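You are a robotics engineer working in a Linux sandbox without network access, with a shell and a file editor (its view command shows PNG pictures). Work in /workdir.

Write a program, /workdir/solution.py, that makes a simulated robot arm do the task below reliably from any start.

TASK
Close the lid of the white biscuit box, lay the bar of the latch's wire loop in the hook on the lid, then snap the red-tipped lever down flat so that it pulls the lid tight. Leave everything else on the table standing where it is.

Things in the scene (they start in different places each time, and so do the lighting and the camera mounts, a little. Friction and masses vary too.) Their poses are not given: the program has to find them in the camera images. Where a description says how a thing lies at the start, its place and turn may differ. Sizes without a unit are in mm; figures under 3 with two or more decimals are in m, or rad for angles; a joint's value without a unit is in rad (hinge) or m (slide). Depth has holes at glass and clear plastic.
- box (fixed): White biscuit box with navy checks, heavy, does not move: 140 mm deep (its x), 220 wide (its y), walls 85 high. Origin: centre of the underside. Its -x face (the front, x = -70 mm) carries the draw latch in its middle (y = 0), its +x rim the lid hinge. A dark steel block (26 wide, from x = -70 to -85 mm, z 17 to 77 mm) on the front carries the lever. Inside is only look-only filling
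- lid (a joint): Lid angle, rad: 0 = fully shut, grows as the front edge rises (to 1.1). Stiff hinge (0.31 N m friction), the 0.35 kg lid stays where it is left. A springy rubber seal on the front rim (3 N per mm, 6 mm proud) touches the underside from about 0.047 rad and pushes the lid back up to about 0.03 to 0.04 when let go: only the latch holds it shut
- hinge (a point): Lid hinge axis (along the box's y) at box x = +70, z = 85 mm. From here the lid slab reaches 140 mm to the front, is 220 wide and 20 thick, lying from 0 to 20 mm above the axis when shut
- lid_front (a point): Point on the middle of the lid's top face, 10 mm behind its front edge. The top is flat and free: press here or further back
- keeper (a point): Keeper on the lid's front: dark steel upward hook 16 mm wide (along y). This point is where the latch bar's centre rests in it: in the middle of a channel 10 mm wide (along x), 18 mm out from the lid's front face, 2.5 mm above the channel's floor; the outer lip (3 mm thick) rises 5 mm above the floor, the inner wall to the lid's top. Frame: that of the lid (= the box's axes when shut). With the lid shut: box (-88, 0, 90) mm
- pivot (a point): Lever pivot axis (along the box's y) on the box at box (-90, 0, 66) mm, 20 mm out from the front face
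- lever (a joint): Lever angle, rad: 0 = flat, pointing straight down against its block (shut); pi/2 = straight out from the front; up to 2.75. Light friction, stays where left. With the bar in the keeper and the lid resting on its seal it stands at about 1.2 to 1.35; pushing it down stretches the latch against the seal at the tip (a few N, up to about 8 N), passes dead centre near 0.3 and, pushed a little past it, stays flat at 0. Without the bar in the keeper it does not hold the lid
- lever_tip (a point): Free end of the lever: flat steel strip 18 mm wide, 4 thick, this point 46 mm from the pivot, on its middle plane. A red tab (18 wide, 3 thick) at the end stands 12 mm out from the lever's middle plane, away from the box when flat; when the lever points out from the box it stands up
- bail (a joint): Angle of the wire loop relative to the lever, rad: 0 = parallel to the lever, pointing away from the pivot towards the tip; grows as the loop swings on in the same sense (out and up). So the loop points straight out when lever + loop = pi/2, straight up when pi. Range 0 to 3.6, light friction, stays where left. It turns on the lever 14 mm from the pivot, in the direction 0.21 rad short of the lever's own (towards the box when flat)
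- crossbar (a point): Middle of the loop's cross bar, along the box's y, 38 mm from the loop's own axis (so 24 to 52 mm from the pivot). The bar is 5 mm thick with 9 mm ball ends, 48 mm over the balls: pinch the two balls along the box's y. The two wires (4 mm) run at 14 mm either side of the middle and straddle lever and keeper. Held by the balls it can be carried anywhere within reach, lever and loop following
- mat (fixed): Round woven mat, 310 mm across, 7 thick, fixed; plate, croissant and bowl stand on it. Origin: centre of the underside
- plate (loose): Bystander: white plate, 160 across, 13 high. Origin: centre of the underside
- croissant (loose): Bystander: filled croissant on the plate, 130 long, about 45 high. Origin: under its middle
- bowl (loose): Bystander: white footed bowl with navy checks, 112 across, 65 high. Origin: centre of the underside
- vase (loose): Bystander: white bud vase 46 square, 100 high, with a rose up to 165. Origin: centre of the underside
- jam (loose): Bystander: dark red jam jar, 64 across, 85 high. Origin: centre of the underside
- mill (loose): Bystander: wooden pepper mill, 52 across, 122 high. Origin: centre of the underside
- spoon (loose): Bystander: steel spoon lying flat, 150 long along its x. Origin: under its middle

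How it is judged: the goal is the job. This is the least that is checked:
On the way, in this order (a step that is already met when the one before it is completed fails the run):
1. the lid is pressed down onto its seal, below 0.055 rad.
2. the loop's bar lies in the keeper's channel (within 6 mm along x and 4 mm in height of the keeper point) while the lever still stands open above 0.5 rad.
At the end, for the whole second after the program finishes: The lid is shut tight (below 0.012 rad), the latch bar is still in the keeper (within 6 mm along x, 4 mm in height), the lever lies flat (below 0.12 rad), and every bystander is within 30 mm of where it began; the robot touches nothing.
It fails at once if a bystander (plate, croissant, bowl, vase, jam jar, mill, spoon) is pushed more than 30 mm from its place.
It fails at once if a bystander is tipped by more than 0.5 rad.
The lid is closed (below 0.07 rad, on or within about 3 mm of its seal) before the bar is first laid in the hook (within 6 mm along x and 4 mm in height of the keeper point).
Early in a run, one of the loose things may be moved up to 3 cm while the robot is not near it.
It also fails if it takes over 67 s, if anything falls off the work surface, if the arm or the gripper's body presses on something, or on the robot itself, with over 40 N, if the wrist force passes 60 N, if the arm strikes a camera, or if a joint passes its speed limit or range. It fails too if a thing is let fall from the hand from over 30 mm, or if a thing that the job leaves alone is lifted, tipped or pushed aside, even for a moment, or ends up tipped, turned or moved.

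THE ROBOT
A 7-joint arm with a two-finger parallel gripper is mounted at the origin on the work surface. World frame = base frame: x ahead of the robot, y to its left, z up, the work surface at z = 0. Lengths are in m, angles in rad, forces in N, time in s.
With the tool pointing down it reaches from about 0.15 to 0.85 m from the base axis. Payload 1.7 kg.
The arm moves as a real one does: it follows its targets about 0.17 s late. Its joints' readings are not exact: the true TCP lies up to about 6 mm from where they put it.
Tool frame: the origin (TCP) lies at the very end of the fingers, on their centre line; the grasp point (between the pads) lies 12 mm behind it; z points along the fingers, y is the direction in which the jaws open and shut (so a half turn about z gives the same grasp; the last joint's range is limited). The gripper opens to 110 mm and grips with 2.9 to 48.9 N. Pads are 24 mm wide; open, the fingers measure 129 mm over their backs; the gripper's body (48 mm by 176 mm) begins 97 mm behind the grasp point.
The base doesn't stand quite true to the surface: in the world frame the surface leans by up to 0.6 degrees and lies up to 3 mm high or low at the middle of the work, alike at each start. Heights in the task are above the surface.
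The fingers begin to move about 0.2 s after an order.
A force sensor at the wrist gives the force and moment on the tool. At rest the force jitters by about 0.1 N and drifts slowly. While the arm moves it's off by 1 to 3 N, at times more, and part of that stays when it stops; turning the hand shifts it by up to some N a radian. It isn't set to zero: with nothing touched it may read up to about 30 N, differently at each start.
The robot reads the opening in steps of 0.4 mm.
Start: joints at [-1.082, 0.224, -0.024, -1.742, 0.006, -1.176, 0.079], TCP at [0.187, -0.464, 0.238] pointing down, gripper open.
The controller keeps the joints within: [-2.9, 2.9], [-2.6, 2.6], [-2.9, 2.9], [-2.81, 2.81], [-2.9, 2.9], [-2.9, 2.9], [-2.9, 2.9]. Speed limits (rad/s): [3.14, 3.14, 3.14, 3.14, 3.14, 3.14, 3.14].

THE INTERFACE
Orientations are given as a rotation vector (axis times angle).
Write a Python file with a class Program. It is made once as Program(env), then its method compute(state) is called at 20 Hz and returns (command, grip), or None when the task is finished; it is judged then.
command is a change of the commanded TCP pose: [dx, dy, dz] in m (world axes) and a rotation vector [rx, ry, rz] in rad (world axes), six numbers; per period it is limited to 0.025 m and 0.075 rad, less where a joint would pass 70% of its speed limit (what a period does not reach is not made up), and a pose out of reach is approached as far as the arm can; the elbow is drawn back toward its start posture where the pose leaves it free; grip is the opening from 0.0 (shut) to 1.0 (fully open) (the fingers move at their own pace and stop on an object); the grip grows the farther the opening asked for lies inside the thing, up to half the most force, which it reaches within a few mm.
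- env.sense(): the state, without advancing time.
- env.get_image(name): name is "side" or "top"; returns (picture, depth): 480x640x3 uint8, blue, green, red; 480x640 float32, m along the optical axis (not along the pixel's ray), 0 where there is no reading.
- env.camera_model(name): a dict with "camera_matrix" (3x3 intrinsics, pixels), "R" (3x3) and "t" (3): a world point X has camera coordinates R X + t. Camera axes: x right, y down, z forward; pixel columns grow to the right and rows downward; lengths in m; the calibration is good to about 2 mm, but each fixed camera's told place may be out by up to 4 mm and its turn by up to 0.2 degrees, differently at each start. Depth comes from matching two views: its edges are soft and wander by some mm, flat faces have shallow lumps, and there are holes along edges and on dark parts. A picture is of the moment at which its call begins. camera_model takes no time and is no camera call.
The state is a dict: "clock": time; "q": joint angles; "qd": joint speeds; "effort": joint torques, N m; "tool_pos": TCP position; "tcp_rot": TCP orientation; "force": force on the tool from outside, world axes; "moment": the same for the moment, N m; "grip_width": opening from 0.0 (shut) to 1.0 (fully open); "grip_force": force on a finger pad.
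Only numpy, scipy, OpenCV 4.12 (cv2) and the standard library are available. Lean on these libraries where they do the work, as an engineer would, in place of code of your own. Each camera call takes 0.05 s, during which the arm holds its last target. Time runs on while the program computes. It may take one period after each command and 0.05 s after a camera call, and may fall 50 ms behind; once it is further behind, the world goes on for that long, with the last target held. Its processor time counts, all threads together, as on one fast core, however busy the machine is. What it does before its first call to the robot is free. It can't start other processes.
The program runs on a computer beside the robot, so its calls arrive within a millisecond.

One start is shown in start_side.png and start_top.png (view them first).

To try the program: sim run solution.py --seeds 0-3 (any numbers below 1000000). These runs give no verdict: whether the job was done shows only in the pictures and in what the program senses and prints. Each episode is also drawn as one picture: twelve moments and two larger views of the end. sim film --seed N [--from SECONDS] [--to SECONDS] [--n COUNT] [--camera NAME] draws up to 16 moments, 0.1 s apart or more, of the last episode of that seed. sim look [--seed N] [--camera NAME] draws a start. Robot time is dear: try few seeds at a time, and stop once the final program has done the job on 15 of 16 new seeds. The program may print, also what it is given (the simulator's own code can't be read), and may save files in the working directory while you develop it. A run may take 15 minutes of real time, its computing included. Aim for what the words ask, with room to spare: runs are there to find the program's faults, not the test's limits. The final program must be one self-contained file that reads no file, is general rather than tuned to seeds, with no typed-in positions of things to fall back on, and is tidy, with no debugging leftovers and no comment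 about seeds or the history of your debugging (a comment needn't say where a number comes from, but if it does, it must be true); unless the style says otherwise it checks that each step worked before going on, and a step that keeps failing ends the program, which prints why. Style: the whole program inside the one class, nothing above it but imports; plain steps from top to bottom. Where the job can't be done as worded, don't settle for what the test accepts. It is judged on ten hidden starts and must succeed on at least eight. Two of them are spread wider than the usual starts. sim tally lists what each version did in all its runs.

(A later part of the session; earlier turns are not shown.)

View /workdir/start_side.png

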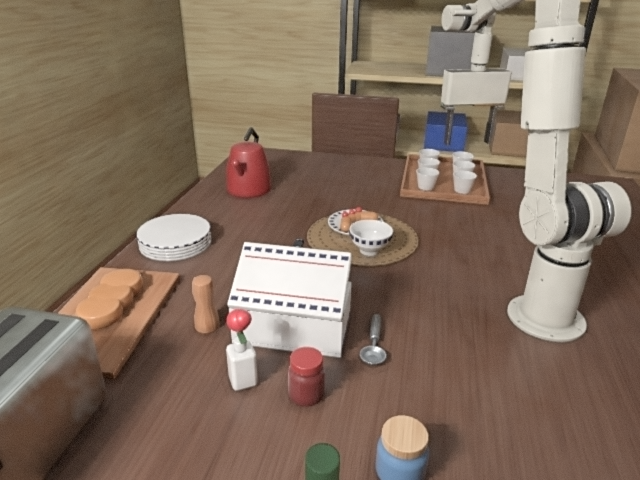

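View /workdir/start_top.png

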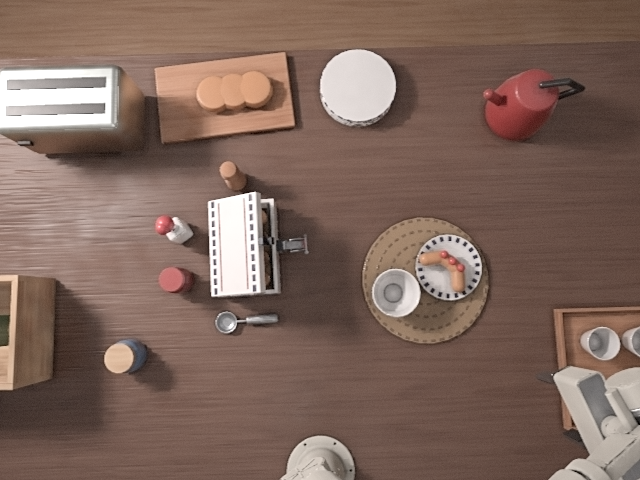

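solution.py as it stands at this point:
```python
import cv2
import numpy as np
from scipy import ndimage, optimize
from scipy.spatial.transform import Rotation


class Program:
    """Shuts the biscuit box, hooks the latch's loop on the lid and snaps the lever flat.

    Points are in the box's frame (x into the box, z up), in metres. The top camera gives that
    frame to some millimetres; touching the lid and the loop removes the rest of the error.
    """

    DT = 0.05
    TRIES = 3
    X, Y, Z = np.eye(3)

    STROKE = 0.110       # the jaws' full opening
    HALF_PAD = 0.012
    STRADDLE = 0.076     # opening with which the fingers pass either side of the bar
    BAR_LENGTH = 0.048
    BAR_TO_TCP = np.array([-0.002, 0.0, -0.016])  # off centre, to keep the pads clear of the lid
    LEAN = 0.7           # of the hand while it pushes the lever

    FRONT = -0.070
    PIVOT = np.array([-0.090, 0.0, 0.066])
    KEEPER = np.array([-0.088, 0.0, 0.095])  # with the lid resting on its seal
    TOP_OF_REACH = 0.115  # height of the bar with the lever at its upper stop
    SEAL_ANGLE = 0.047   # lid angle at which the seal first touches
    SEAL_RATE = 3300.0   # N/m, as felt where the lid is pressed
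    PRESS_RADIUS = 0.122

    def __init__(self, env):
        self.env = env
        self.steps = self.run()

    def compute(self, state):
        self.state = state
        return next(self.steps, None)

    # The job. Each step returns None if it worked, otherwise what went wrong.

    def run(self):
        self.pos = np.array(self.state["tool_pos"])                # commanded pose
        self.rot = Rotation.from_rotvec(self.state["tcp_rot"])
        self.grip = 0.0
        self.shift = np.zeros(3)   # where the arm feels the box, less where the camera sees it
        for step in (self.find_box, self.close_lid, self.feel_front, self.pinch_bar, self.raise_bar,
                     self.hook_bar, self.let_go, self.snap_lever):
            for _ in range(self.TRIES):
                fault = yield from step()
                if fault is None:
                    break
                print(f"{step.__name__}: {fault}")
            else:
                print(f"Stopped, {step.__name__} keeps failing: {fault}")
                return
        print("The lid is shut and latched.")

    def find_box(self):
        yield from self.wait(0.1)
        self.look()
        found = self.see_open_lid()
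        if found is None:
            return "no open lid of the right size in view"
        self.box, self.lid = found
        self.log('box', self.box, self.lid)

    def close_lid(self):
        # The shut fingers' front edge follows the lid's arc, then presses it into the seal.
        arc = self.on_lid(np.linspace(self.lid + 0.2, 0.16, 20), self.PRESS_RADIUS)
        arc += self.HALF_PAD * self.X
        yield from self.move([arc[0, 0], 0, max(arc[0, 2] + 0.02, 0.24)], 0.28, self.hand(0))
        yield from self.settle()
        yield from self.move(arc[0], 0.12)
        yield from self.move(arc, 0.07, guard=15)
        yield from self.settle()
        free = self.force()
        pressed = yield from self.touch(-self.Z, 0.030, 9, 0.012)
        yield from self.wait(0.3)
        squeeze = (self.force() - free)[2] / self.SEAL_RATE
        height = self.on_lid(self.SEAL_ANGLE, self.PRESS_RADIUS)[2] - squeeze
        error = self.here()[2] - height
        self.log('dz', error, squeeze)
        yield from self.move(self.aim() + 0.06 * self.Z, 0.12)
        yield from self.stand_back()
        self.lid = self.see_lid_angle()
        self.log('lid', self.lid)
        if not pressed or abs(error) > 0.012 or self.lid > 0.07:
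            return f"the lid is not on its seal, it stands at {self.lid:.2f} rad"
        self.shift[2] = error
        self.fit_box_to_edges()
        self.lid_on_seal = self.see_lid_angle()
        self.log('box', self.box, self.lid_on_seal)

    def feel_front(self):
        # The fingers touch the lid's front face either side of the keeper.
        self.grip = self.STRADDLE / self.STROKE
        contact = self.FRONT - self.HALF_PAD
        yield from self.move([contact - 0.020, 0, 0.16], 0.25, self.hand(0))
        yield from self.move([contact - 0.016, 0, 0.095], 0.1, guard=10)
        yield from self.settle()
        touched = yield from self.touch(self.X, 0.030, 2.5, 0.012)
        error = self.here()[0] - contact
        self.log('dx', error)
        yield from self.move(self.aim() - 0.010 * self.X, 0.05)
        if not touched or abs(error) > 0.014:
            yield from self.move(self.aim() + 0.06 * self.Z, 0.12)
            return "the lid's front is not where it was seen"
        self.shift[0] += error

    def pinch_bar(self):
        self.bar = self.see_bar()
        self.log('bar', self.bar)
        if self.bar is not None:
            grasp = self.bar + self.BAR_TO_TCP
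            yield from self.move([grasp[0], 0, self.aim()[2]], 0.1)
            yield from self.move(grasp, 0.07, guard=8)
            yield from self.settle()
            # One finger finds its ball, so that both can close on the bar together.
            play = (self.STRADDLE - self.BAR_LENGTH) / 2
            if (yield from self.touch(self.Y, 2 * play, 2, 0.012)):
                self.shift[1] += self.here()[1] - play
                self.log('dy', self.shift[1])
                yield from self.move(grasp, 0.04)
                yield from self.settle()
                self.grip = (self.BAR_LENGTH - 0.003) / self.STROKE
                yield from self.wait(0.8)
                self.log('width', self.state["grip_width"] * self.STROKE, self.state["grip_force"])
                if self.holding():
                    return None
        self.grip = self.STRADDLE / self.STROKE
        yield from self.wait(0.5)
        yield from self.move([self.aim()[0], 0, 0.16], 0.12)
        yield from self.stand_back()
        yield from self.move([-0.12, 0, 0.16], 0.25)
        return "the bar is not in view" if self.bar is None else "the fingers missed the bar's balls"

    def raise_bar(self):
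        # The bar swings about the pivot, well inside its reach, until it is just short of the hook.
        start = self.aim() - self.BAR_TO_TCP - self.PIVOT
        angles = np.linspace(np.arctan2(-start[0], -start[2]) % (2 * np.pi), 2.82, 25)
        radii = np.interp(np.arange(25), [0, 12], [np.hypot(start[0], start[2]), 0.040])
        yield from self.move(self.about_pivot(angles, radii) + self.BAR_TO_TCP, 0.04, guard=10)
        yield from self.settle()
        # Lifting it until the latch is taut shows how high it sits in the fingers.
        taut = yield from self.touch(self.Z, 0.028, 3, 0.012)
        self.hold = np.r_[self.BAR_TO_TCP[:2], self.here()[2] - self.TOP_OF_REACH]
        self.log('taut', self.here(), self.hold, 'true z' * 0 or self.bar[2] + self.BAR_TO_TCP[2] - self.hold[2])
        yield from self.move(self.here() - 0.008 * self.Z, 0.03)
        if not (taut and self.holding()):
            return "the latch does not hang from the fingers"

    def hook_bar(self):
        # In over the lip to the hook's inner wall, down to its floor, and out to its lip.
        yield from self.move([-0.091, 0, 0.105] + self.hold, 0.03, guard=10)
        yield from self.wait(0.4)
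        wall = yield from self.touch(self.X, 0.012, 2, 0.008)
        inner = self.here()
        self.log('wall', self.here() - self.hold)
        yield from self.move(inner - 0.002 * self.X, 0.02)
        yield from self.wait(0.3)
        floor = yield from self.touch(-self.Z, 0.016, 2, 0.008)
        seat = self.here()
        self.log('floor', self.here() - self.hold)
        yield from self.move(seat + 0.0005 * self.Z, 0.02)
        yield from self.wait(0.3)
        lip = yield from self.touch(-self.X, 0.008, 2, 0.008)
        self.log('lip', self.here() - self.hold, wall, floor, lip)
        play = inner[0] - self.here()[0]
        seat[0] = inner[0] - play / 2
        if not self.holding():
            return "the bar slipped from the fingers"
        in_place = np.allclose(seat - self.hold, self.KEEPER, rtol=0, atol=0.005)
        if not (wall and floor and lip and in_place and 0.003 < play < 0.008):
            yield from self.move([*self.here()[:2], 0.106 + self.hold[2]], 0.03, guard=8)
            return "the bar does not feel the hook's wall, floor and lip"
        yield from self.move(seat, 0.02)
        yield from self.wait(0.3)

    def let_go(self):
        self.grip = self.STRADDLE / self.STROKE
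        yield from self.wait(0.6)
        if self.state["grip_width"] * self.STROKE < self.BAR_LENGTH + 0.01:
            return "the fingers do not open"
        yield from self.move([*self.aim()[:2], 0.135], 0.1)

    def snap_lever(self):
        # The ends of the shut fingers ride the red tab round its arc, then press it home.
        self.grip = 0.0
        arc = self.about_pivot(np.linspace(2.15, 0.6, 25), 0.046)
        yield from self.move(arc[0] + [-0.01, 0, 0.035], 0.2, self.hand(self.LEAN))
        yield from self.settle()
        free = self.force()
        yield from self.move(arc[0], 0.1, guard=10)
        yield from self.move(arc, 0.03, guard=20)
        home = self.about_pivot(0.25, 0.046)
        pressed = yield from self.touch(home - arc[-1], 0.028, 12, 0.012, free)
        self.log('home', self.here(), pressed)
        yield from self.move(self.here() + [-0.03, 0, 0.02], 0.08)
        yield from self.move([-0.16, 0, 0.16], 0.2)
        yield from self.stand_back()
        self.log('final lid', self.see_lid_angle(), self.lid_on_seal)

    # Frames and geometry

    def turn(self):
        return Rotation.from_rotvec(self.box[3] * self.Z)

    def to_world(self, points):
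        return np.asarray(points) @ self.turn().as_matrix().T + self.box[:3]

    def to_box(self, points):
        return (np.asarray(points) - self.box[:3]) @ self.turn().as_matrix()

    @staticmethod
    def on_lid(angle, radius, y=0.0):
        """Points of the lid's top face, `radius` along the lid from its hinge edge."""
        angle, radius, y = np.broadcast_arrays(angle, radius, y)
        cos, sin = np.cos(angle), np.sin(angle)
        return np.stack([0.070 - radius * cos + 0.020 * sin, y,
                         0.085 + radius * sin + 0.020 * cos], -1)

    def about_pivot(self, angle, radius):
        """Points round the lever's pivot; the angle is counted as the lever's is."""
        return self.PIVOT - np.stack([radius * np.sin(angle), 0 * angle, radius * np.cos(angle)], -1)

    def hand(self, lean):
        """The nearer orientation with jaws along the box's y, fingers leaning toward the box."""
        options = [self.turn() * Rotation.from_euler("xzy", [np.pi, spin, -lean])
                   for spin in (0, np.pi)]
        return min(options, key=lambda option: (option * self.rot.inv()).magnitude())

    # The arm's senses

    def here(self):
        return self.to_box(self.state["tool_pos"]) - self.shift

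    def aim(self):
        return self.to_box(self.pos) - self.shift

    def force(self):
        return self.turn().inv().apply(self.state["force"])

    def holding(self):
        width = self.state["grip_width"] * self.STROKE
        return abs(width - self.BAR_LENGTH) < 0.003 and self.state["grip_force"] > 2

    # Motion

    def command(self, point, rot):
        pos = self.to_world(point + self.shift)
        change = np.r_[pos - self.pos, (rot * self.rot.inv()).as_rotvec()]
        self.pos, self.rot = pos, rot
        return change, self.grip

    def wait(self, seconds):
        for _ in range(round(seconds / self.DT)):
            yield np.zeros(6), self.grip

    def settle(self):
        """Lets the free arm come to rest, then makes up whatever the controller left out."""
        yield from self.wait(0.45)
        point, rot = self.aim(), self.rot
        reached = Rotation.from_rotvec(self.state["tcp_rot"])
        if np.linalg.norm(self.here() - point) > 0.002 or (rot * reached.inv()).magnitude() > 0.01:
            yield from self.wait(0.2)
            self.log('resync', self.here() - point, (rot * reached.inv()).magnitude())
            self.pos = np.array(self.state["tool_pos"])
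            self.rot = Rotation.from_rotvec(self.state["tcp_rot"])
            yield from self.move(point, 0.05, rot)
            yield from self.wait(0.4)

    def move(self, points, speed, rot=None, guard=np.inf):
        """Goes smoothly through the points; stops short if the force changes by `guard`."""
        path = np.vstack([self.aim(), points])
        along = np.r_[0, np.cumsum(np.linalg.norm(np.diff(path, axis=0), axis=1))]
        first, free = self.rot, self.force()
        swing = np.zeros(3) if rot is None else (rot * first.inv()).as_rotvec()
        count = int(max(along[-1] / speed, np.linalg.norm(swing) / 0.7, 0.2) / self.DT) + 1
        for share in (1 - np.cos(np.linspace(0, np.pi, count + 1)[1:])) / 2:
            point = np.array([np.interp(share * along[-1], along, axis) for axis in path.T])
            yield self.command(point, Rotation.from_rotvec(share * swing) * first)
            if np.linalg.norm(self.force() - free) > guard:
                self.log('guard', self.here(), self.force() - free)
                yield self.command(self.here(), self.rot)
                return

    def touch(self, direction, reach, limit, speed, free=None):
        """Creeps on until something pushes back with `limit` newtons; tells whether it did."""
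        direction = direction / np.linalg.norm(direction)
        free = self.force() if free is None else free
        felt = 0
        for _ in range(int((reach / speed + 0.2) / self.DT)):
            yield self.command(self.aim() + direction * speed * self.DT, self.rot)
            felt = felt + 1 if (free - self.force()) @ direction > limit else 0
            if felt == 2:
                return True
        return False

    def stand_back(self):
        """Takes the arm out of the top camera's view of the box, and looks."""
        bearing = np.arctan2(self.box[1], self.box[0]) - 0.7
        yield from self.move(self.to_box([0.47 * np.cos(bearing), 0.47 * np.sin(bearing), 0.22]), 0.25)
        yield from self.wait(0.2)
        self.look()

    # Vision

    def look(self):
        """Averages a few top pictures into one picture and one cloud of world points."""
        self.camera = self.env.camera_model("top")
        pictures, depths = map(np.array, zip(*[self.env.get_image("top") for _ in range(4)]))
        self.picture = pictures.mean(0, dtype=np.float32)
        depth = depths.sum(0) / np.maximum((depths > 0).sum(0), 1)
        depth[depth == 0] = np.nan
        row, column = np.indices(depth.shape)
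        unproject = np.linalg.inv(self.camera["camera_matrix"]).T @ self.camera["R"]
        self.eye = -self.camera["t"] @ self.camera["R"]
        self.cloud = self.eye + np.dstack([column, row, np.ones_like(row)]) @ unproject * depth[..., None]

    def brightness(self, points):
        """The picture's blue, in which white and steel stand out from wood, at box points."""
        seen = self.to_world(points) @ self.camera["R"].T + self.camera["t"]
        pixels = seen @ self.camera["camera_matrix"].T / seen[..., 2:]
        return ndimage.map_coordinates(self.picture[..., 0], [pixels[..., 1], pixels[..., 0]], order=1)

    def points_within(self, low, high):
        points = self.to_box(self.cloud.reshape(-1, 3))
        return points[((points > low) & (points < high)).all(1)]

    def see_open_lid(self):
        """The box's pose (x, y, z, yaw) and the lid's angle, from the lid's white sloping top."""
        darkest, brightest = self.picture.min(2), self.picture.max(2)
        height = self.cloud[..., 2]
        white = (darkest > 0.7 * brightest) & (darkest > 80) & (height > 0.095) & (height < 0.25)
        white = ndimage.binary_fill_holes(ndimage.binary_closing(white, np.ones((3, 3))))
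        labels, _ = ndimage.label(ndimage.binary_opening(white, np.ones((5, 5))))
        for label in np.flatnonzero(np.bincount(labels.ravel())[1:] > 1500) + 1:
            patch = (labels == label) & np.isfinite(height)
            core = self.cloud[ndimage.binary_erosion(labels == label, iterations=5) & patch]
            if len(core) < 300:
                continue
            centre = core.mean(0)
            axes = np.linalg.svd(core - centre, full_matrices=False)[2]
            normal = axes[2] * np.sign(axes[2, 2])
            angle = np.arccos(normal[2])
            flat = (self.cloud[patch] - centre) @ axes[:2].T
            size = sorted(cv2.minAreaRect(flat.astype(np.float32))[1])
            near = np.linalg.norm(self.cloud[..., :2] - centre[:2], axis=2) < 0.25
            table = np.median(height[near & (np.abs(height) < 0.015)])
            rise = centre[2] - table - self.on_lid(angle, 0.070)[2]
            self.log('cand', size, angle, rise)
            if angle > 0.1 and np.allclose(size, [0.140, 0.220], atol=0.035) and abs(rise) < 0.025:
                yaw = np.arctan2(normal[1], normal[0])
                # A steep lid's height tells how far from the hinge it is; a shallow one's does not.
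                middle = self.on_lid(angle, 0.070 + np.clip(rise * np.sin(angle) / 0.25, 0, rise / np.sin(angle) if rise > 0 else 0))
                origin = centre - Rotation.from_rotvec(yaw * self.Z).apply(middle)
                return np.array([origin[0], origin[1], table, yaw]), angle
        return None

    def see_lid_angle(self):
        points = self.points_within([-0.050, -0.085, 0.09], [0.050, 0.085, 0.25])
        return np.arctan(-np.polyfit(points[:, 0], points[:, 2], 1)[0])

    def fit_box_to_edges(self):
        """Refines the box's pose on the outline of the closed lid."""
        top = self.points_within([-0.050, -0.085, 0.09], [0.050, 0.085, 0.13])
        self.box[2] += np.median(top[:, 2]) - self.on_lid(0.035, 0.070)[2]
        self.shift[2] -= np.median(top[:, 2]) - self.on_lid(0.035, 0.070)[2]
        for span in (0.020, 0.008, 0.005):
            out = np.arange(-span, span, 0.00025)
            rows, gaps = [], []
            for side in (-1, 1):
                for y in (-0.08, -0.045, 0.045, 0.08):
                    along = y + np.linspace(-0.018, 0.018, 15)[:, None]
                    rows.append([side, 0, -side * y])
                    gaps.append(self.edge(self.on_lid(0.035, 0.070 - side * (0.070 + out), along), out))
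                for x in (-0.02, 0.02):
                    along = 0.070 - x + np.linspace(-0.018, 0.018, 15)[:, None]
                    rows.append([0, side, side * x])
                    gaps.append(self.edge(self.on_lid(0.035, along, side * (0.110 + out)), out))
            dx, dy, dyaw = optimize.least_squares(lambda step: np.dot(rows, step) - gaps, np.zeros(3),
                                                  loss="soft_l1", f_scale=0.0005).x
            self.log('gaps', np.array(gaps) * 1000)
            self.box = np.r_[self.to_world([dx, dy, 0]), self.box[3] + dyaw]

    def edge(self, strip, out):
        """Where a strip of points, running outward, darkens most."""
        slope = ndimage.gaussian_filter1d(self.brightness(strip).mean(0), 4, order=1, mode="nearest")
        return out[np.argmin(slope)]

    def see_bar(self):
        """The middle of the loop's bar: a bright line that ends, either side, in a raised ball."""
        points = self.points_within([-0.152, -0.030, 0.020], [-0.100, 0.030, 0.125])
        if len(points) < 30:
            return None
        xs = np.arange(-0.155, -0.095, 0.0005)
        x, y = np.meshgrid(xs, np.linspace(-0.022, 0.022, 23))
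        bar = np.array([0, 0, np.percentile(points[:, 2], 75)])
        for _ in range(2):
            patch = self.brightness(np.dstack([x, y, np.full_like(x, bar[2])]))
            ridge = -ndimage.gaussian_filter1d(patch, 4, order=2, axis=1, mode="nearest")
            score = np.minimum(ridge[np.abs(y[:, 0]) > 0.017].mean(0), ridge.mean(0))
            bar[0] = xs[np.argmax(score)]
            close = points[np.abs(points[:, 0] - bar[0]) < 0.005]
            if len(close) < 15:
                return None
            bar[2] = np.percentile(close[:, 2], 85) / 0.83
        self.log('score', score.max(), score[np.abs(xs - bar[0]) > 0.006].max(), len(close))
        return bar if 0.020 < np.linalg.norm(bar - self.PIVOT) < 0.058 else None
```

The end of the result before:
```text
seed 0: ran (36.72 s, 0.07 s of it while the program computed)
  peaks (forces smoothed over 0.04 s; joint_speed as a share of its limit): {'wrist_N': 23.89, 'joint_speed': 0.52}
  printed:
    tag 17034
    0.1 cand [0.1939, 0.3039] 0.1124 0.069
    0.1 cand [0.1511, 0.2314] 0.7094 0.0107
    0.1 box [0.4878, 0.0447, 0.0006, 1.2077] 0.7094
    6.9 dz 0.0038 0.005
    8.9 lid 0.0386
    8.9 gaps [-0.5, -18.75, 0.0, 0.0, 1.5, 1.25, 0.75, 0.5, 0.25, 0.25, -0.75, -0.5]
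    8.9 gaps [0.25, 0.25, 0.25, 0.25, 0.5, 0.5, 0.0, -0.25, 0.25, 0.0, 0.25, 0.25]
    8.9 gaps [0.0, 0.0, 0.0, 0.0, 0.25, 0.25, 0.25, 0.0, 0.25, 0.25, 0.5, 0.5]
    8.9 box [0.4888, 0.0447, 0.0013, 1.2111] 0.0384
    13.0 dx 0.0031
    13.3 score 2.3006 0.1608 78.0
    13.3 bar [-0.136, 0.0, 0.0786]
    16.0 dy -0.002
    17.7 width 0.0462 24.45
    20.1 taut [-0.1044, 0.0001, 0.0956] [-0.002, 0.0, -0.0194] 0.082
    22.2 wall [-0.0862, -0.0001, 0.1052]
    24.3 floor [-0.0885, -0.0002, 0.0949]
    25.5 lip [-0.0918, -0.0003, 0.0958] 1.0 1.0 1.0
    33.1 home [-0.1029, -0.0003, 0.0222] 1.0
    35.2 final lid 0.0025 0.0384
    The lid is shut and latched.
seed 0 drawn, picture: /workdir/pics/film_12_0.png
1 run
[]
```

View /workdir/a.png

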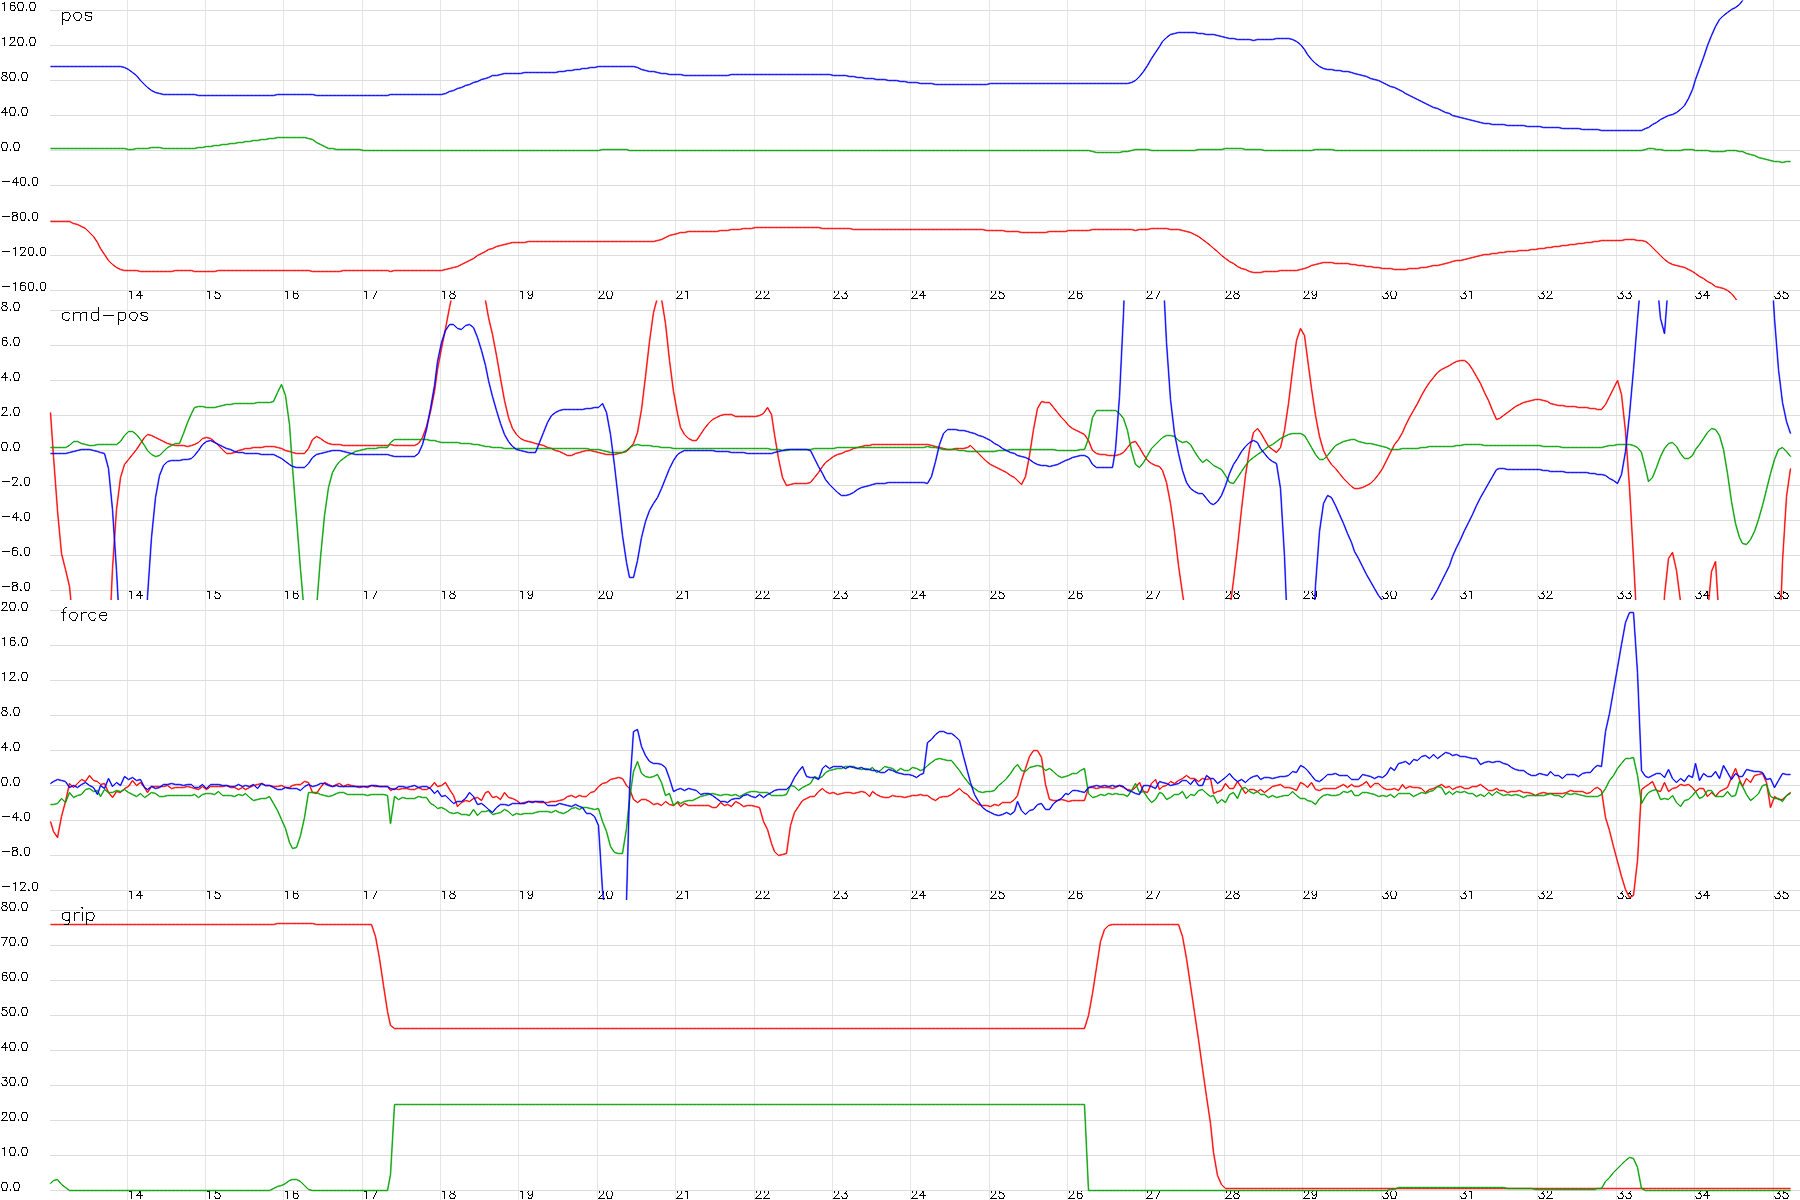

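```bash
cd /workdir; python3 - <<'E'
s=open('solution.py').read()
def r(a,b):
    global s
    assert a in s,a
    s=s.replace(a,b)
r("""                self.grip = (self.BAR_LENGTH - 0.003) / self.STROKE
""","""                self.free = self.force()
                self.grip = (self.BAR_LENGTH - 0.004) / self.STROKE
""")
r("self.touch(self.Z, 0.028, 3, 0.012)","self.touch(self.Z, 0.028, 6, 0.008, self.free)")
r("self.touch(self.X, 0.012, 2, 0.008)","self.touch(self.X, 0.013, 5, 0.008, self.free)")
r("self.touch(-self.Z, 0.016, 2, 0.008)","self.touch(-self.Z, 0.018, 4.5, 0.008, self.free)")
r("self.touch(-self.X, 0.008, 2, 0.008)","self.touch(-self.X, 0.008, 4.5, 0.008, self.free)")
r("0.028, 12, 0.012, free","0.028, 10, 0.010, free")
r("""        self.box[2] += np.median(top[:, 2]) - self.on_lid(0.035, 0.070)[2]
        self.shift[2] -= np.median(top[:, 2]) - self.on_lid(0.035, 0.070)[2]
""","")
r("""        top = self.points_within([-0.050, -0.085, 0.09], [0.050, 0.085, 0.13])
""","")
r("0.070 + np.clip(rise * np.sin(angle) / 0.25, 0, rise / np.sin(angle) if rise > 0 else 0))","0.070 + rise * np.sin(angle) / (np.sin(angle) ** 2 + 0.05))")
r("""        self.log('home', self.here(), pressed)
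""","""        self.log('home', self.here(), pressed)
        flat = pressed and abs(self.here()[0] - home[0]) < 0.006
""")
r("""self.see_lid_angle(), self.lid_on_seal)
""","""self.see_lid_angle(), self.lid_on_seal)
        if not flat:
            return "the lever did not go flat"
        if self.lid_on_seal - self.see_lid_angle() < 0.02:
            return "the latch has not pulled the lid tight"
""")
r("            self.log('gaps', np.array(gaps) * 1000)\n","            if span < 0.006: self.log('gaps', np.array(gaps) * 1000)\n")
r("'true z' * 0 or ","")
open('solution.py','w').write(s)
E
cat solution.py tail.py > dev.py; sim run dev.py --seeds 1-6
```

```text
seed 1: ran (38.89 s, 0.14 s of it while the program computed)
  peaks (forces smoothed over 0.04 s; joint_speed as a share of its limit): {'wrist_N': 15.68, 'joint_speed': 0.35}
  printed:
    tag 4967
    0.1 cand [0.1924, 0.2619] 0.0043 0.0798
    0.1 cand [0.1428, 0.235] 0.4873 0.0043
    0.1 box [0.5764, 0.112, -0.0031, 1.9037] 0.4873
    6.7 dz 0.0071 0.0044
    8.9 lid 0.0556
    8.9 gaps [0.25, 0.25, 0.5, 0.25, -0.25, -0.25, 0.25, 0.5, 0.5, 0.5, -0.25, -0.25]
    8.9 box [0.5783, 0.1145, -0.0031, 1.9115] 0.0547
    13.2 dx -0.0007
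    13.4 score 1.2451 0.0597 81.0
    13.4 bar [-0.1365, 0.0, 0.0695]
    16.2 dy -0.0028
    17.9 width 0.0462 24.45
    21.0 taut [-0.1034, -0.0001, 0.0963] [-0.002, 0.0, -0.0187] 0.0722
    23.2 wall [-0.0851, -0.0, 0.1041]
    25.1 floor [-0.0876, -0.0002, 0.095]
    26.5 lip [-0.0907, -0.0001, 0.0954] 1.0 1.0 1.0
    34.7 home [-0.1024, -0.0002, 0.022] 1.0
    37.3 final lid 0.012 0.0547
    The lid is shut and latched.
seed 2: ran (38.8 s, 0.05 s of it while the program computed)
  peaks (forces smoothed over 0.04 s; joint_speed as a share of its limit): {'wrist_N': 20.03, 'joint_speed': 0.5}
  printed:
    tag 2013
    0.1 cand [0.1959, 0.3291] 0.0188 0.0783
    0.1 cand [0.1535, 0.2285] 0.6251 0.0076
    0.1 box [0.4995, -0.0109, 0.003, 1.2796] 0.6251
    6.8 dz 0.0016 0.0046
    8.8 lid 0.037
    8.8 gaps [0.5, 0.5, 0.5, 0.5, 0.0, -0.25, 0.5, 0.5, 0.75, 0.5, 0.0, -0.25]
    8.8 box [0.5016, -0.0085, 0.003, 1.268] 0.0373
    12.9 dx 0.0026
    13.2 score 2.5468 0.0964 78.0
    13.2 bar [-0.1385, 0.0, 0.0729]
    16.1 dy -0.0014
    17.8 width 0.0462 24.45
    21.5 taut [-0.1043, 0.0001, 0.1021] [-0.002, 0.0, -0.0129] 0.0698
    23.9 wall [-0.0836, -0.0001, 0.1052]
    25.9 floor [-0.086, -0.0003, 0.0954]
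    27.2 lip [-0.0892, -0.0002, 0.0961] 1.0 1.0 1.0
    35.1 home [-0.1027, -0.0003, 0.0222] 1.0
    37.3 final lid 0.0047 0.0373
    The lid is shut and latched.
seed 3: ran (39.73 s, 0.08 s of it while the program computed)
  peaks (forces smoothed over 0.04 s; joint_speed as a share of its limit): {'wrist_N': 19.12, 'joint_speed': 0.41}
  printed:
    tag 15999
    0.1 cand [0.1969, 0.2955] 0.0744 0.0723
    0.1 cand [0.1568, 0.2265] 0.4073 0.0021
    0.1 box [0.5374, 0.1319, 0.0036, 1.6385] 0.4073
    7.1 dz 0.0001 0.0042
    9.2 lid 0.0608
    9.2 gaps [-0.5, -0.25, 0.0, -0.25, 0.0, 0.0, -0.5, 0.0, -0.5, 0.0, 0.0, 0.0]
    9.2 box [0.5381, 0.1393, 0.0036, 1.6372] 0.0605
    13.8 dx 0.0059
    14.0 score 2.5262 0.0674 80.0
    14.0 bar [-0.1375, 0.0, 0.0682]
    16.9 dy -0.0032
    18.6 width 0.0462 24.45
    22.1 taut [-0.1043, 0.0, 0.1005] [-0.002, 0.0, -0.0145] 0.0667
    24.5 wall [-0.0837, -0.0, 0.1051]
    26.6 floor [-0.0863, -0.0002, 0.0951]
    27.9 lip [-0.0894, -0.0001, 0.0957] 1.0 1.0 1.0
    35.9 home [-0.1027, -0.0002, 0.0221] 1.0
    38.2 final lid 0.0243 0.0605
    The lid is shut and latched.
seed 4: ran (38.63 s, 0.07 s of it while the program computed)
  peaks (forces smoothed over 0.04 s; joint_speed as a share of its limit): {'wrist_N': 17.57, 'joint_speed': 0.47}
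  printed:
    tag 41004
    0.1 cand [0.1954, 0.2743] 0.0596 0.0739
    0.1 cand [0.1492, 0.2338] 0.6288 0.0085
    0.1 box [0.5828, 0.0741, -0.0015, 1.2556] 0.6288
    6.9 dz 0.0058 0.0045
    9.0 lid 0.0344
    9.0 gaps [-0.25, -0.25, -0.25, -0.25, 0.0, 0.0, -0.25, -0.25, 0.0, -0.25, 0.25, 0.0]
    9.0 box [0.5846, 0.0771, -0.0015, 1.2596] 0.0352
    13.5 dx 0.0037
    13.8 score 2.2142 0.1315 68.0
    13.8 bar [-0.136, 0.0, 0.0672]
    16.5 dy -0.0037
    18.2 width 0.0462 24.45
    21.1 taut [-0.1043, 0.0, 0.0951] [-0.002, 0.0, -0.0199] 0.0711
    23.4 wall [-0.0847, -0.0001, 0.1052]
    25.4 floor [-0.0871, -0.0002, 0.0951]
    26.8 lip [-0.0903, -0.0003, 0.0959] 1.0 1.0 1.0
    34.8 home [-0.1028, -0.0004, 0.0222] 1.0
    37.1 final lid -0.0008 0.0352
    The lid is shut and latched.
seed 5: ran (38.6 s)
  peaks (forces smoothed over 0.04 s; joint_speed as a share of its limit): {'wrist_N': 19.19, 'joint_speed': 0.46}
  printed:
    tag 7958
    0.1 cand [0.1879, 0.2734] 0.0062 0.0793
    0.1 cand [0.1488, 0.2284] 0.3825 0.0023
    0.1 box [0.5399, 0.026, -0.0001, 1.397] 0.3825
    6.3 dz 0.0044 0.0045
    8.4 lid 0.0448
    8.4 gaps [0.25, 0.0, 0.5, 0.25, 0.25, 0.25, 0.0, 0.25, 0.25, 0.25, 0.25, 0.25]
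    8.4 box [0.5432, 0.0313, -0.0001, 1.4122] 0.0452
    12.8 dx 0.0037
    13.0 score 2.1258 0.0479 72.0
    13.0 bar [-0.1385, 0.0, 0.0642]
    15.9 dy -0.0027
    17.6 width 0.0462 24.45
    21.1 taut [-0.1043, 0.0001, 0.0996] [-0.002, 0.0, -0.0154] 0.0636
    23.4 wall [-0.0844, -0.0, 0.1051]
    25.5 floor [-0.0869, -0.0002, 0.0951]
    26.8 lip [-0.09, -0.0002, 0.0957] 1.0 1.0 1.0
    34.8 home [-0.1027, -0.0003, 0.0221] 1.0
    37.1 final lid 0.0073 0.0452
    The lid is shut and latched.
seed 6: ran (39.65 s, 0.05 s of it while the program computed)
  peaks (forces smoothed over 0.04 s; joint_speed as a share of its limit): {'wrist_N': 18.59, 'joint_speed': 0.44}
  printed:
    tag 18954
    0.1 cand [0.1842, 0.2862] 0.2045 0.056
    0.1 cand [0.1521, 0.225] 0.8149 0.0125
    0.1 box [0.5214, 0.1522, 0.0047, 1.4856] 0.8149
    7.9 dz -0.0012 0.0047
    9.9 lid 0.0327
    9.9 gaps [-0.5, -0.5, -0.75, -0.75, -0.5, -0.5, -0.75, -0.75, -0.75, -0.5, -0.5, -0.5]
    9.9 box [0.5237, 0.1573, 0.0047, 1.4829] 0.0333
    14.4 dx 0.0052
    14.7 score 1.4555 0.0363 95.0
    14.7 bar [-0.136, 0.0, 0.073]
    17.4 dy -0.0028
    19.1 width 0.0462 24.45
    22.1 taut [-0.1043, 0.0, 0.0965] [-0.002, 0.0, -0.0185] 0.0755
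    24.4 wall [-0.0843, -0.0001, 0.1052]
    26.6 floor [-0.0867, -0.0002, 0.0948]
    27.9 lip [-0.0899, -0.0002, 0.0956] 1.0 1.0 1.0
    35.9 home [-0.1029, -0.0003, 0.0222] 1.0
    38.1 final lid 0.0083 0.0333
    The lid is shut and latched.
seed 1 drawn, picture: /workdir/pics/film_18_1.png
seed 2 drawn, picture: /workdir/pics/film_18_2.png
seed 3 drawn, picture: /workdir/pics/film_18_3.png
seed 4 drawn, picture: /workdir/pics/film_18_4.png
seed 5 drawn, picture: /workdir/pics/film_18_5.png
seed 6 drawn, picture: /workdir/pics/film_18_6.png
6 run
```

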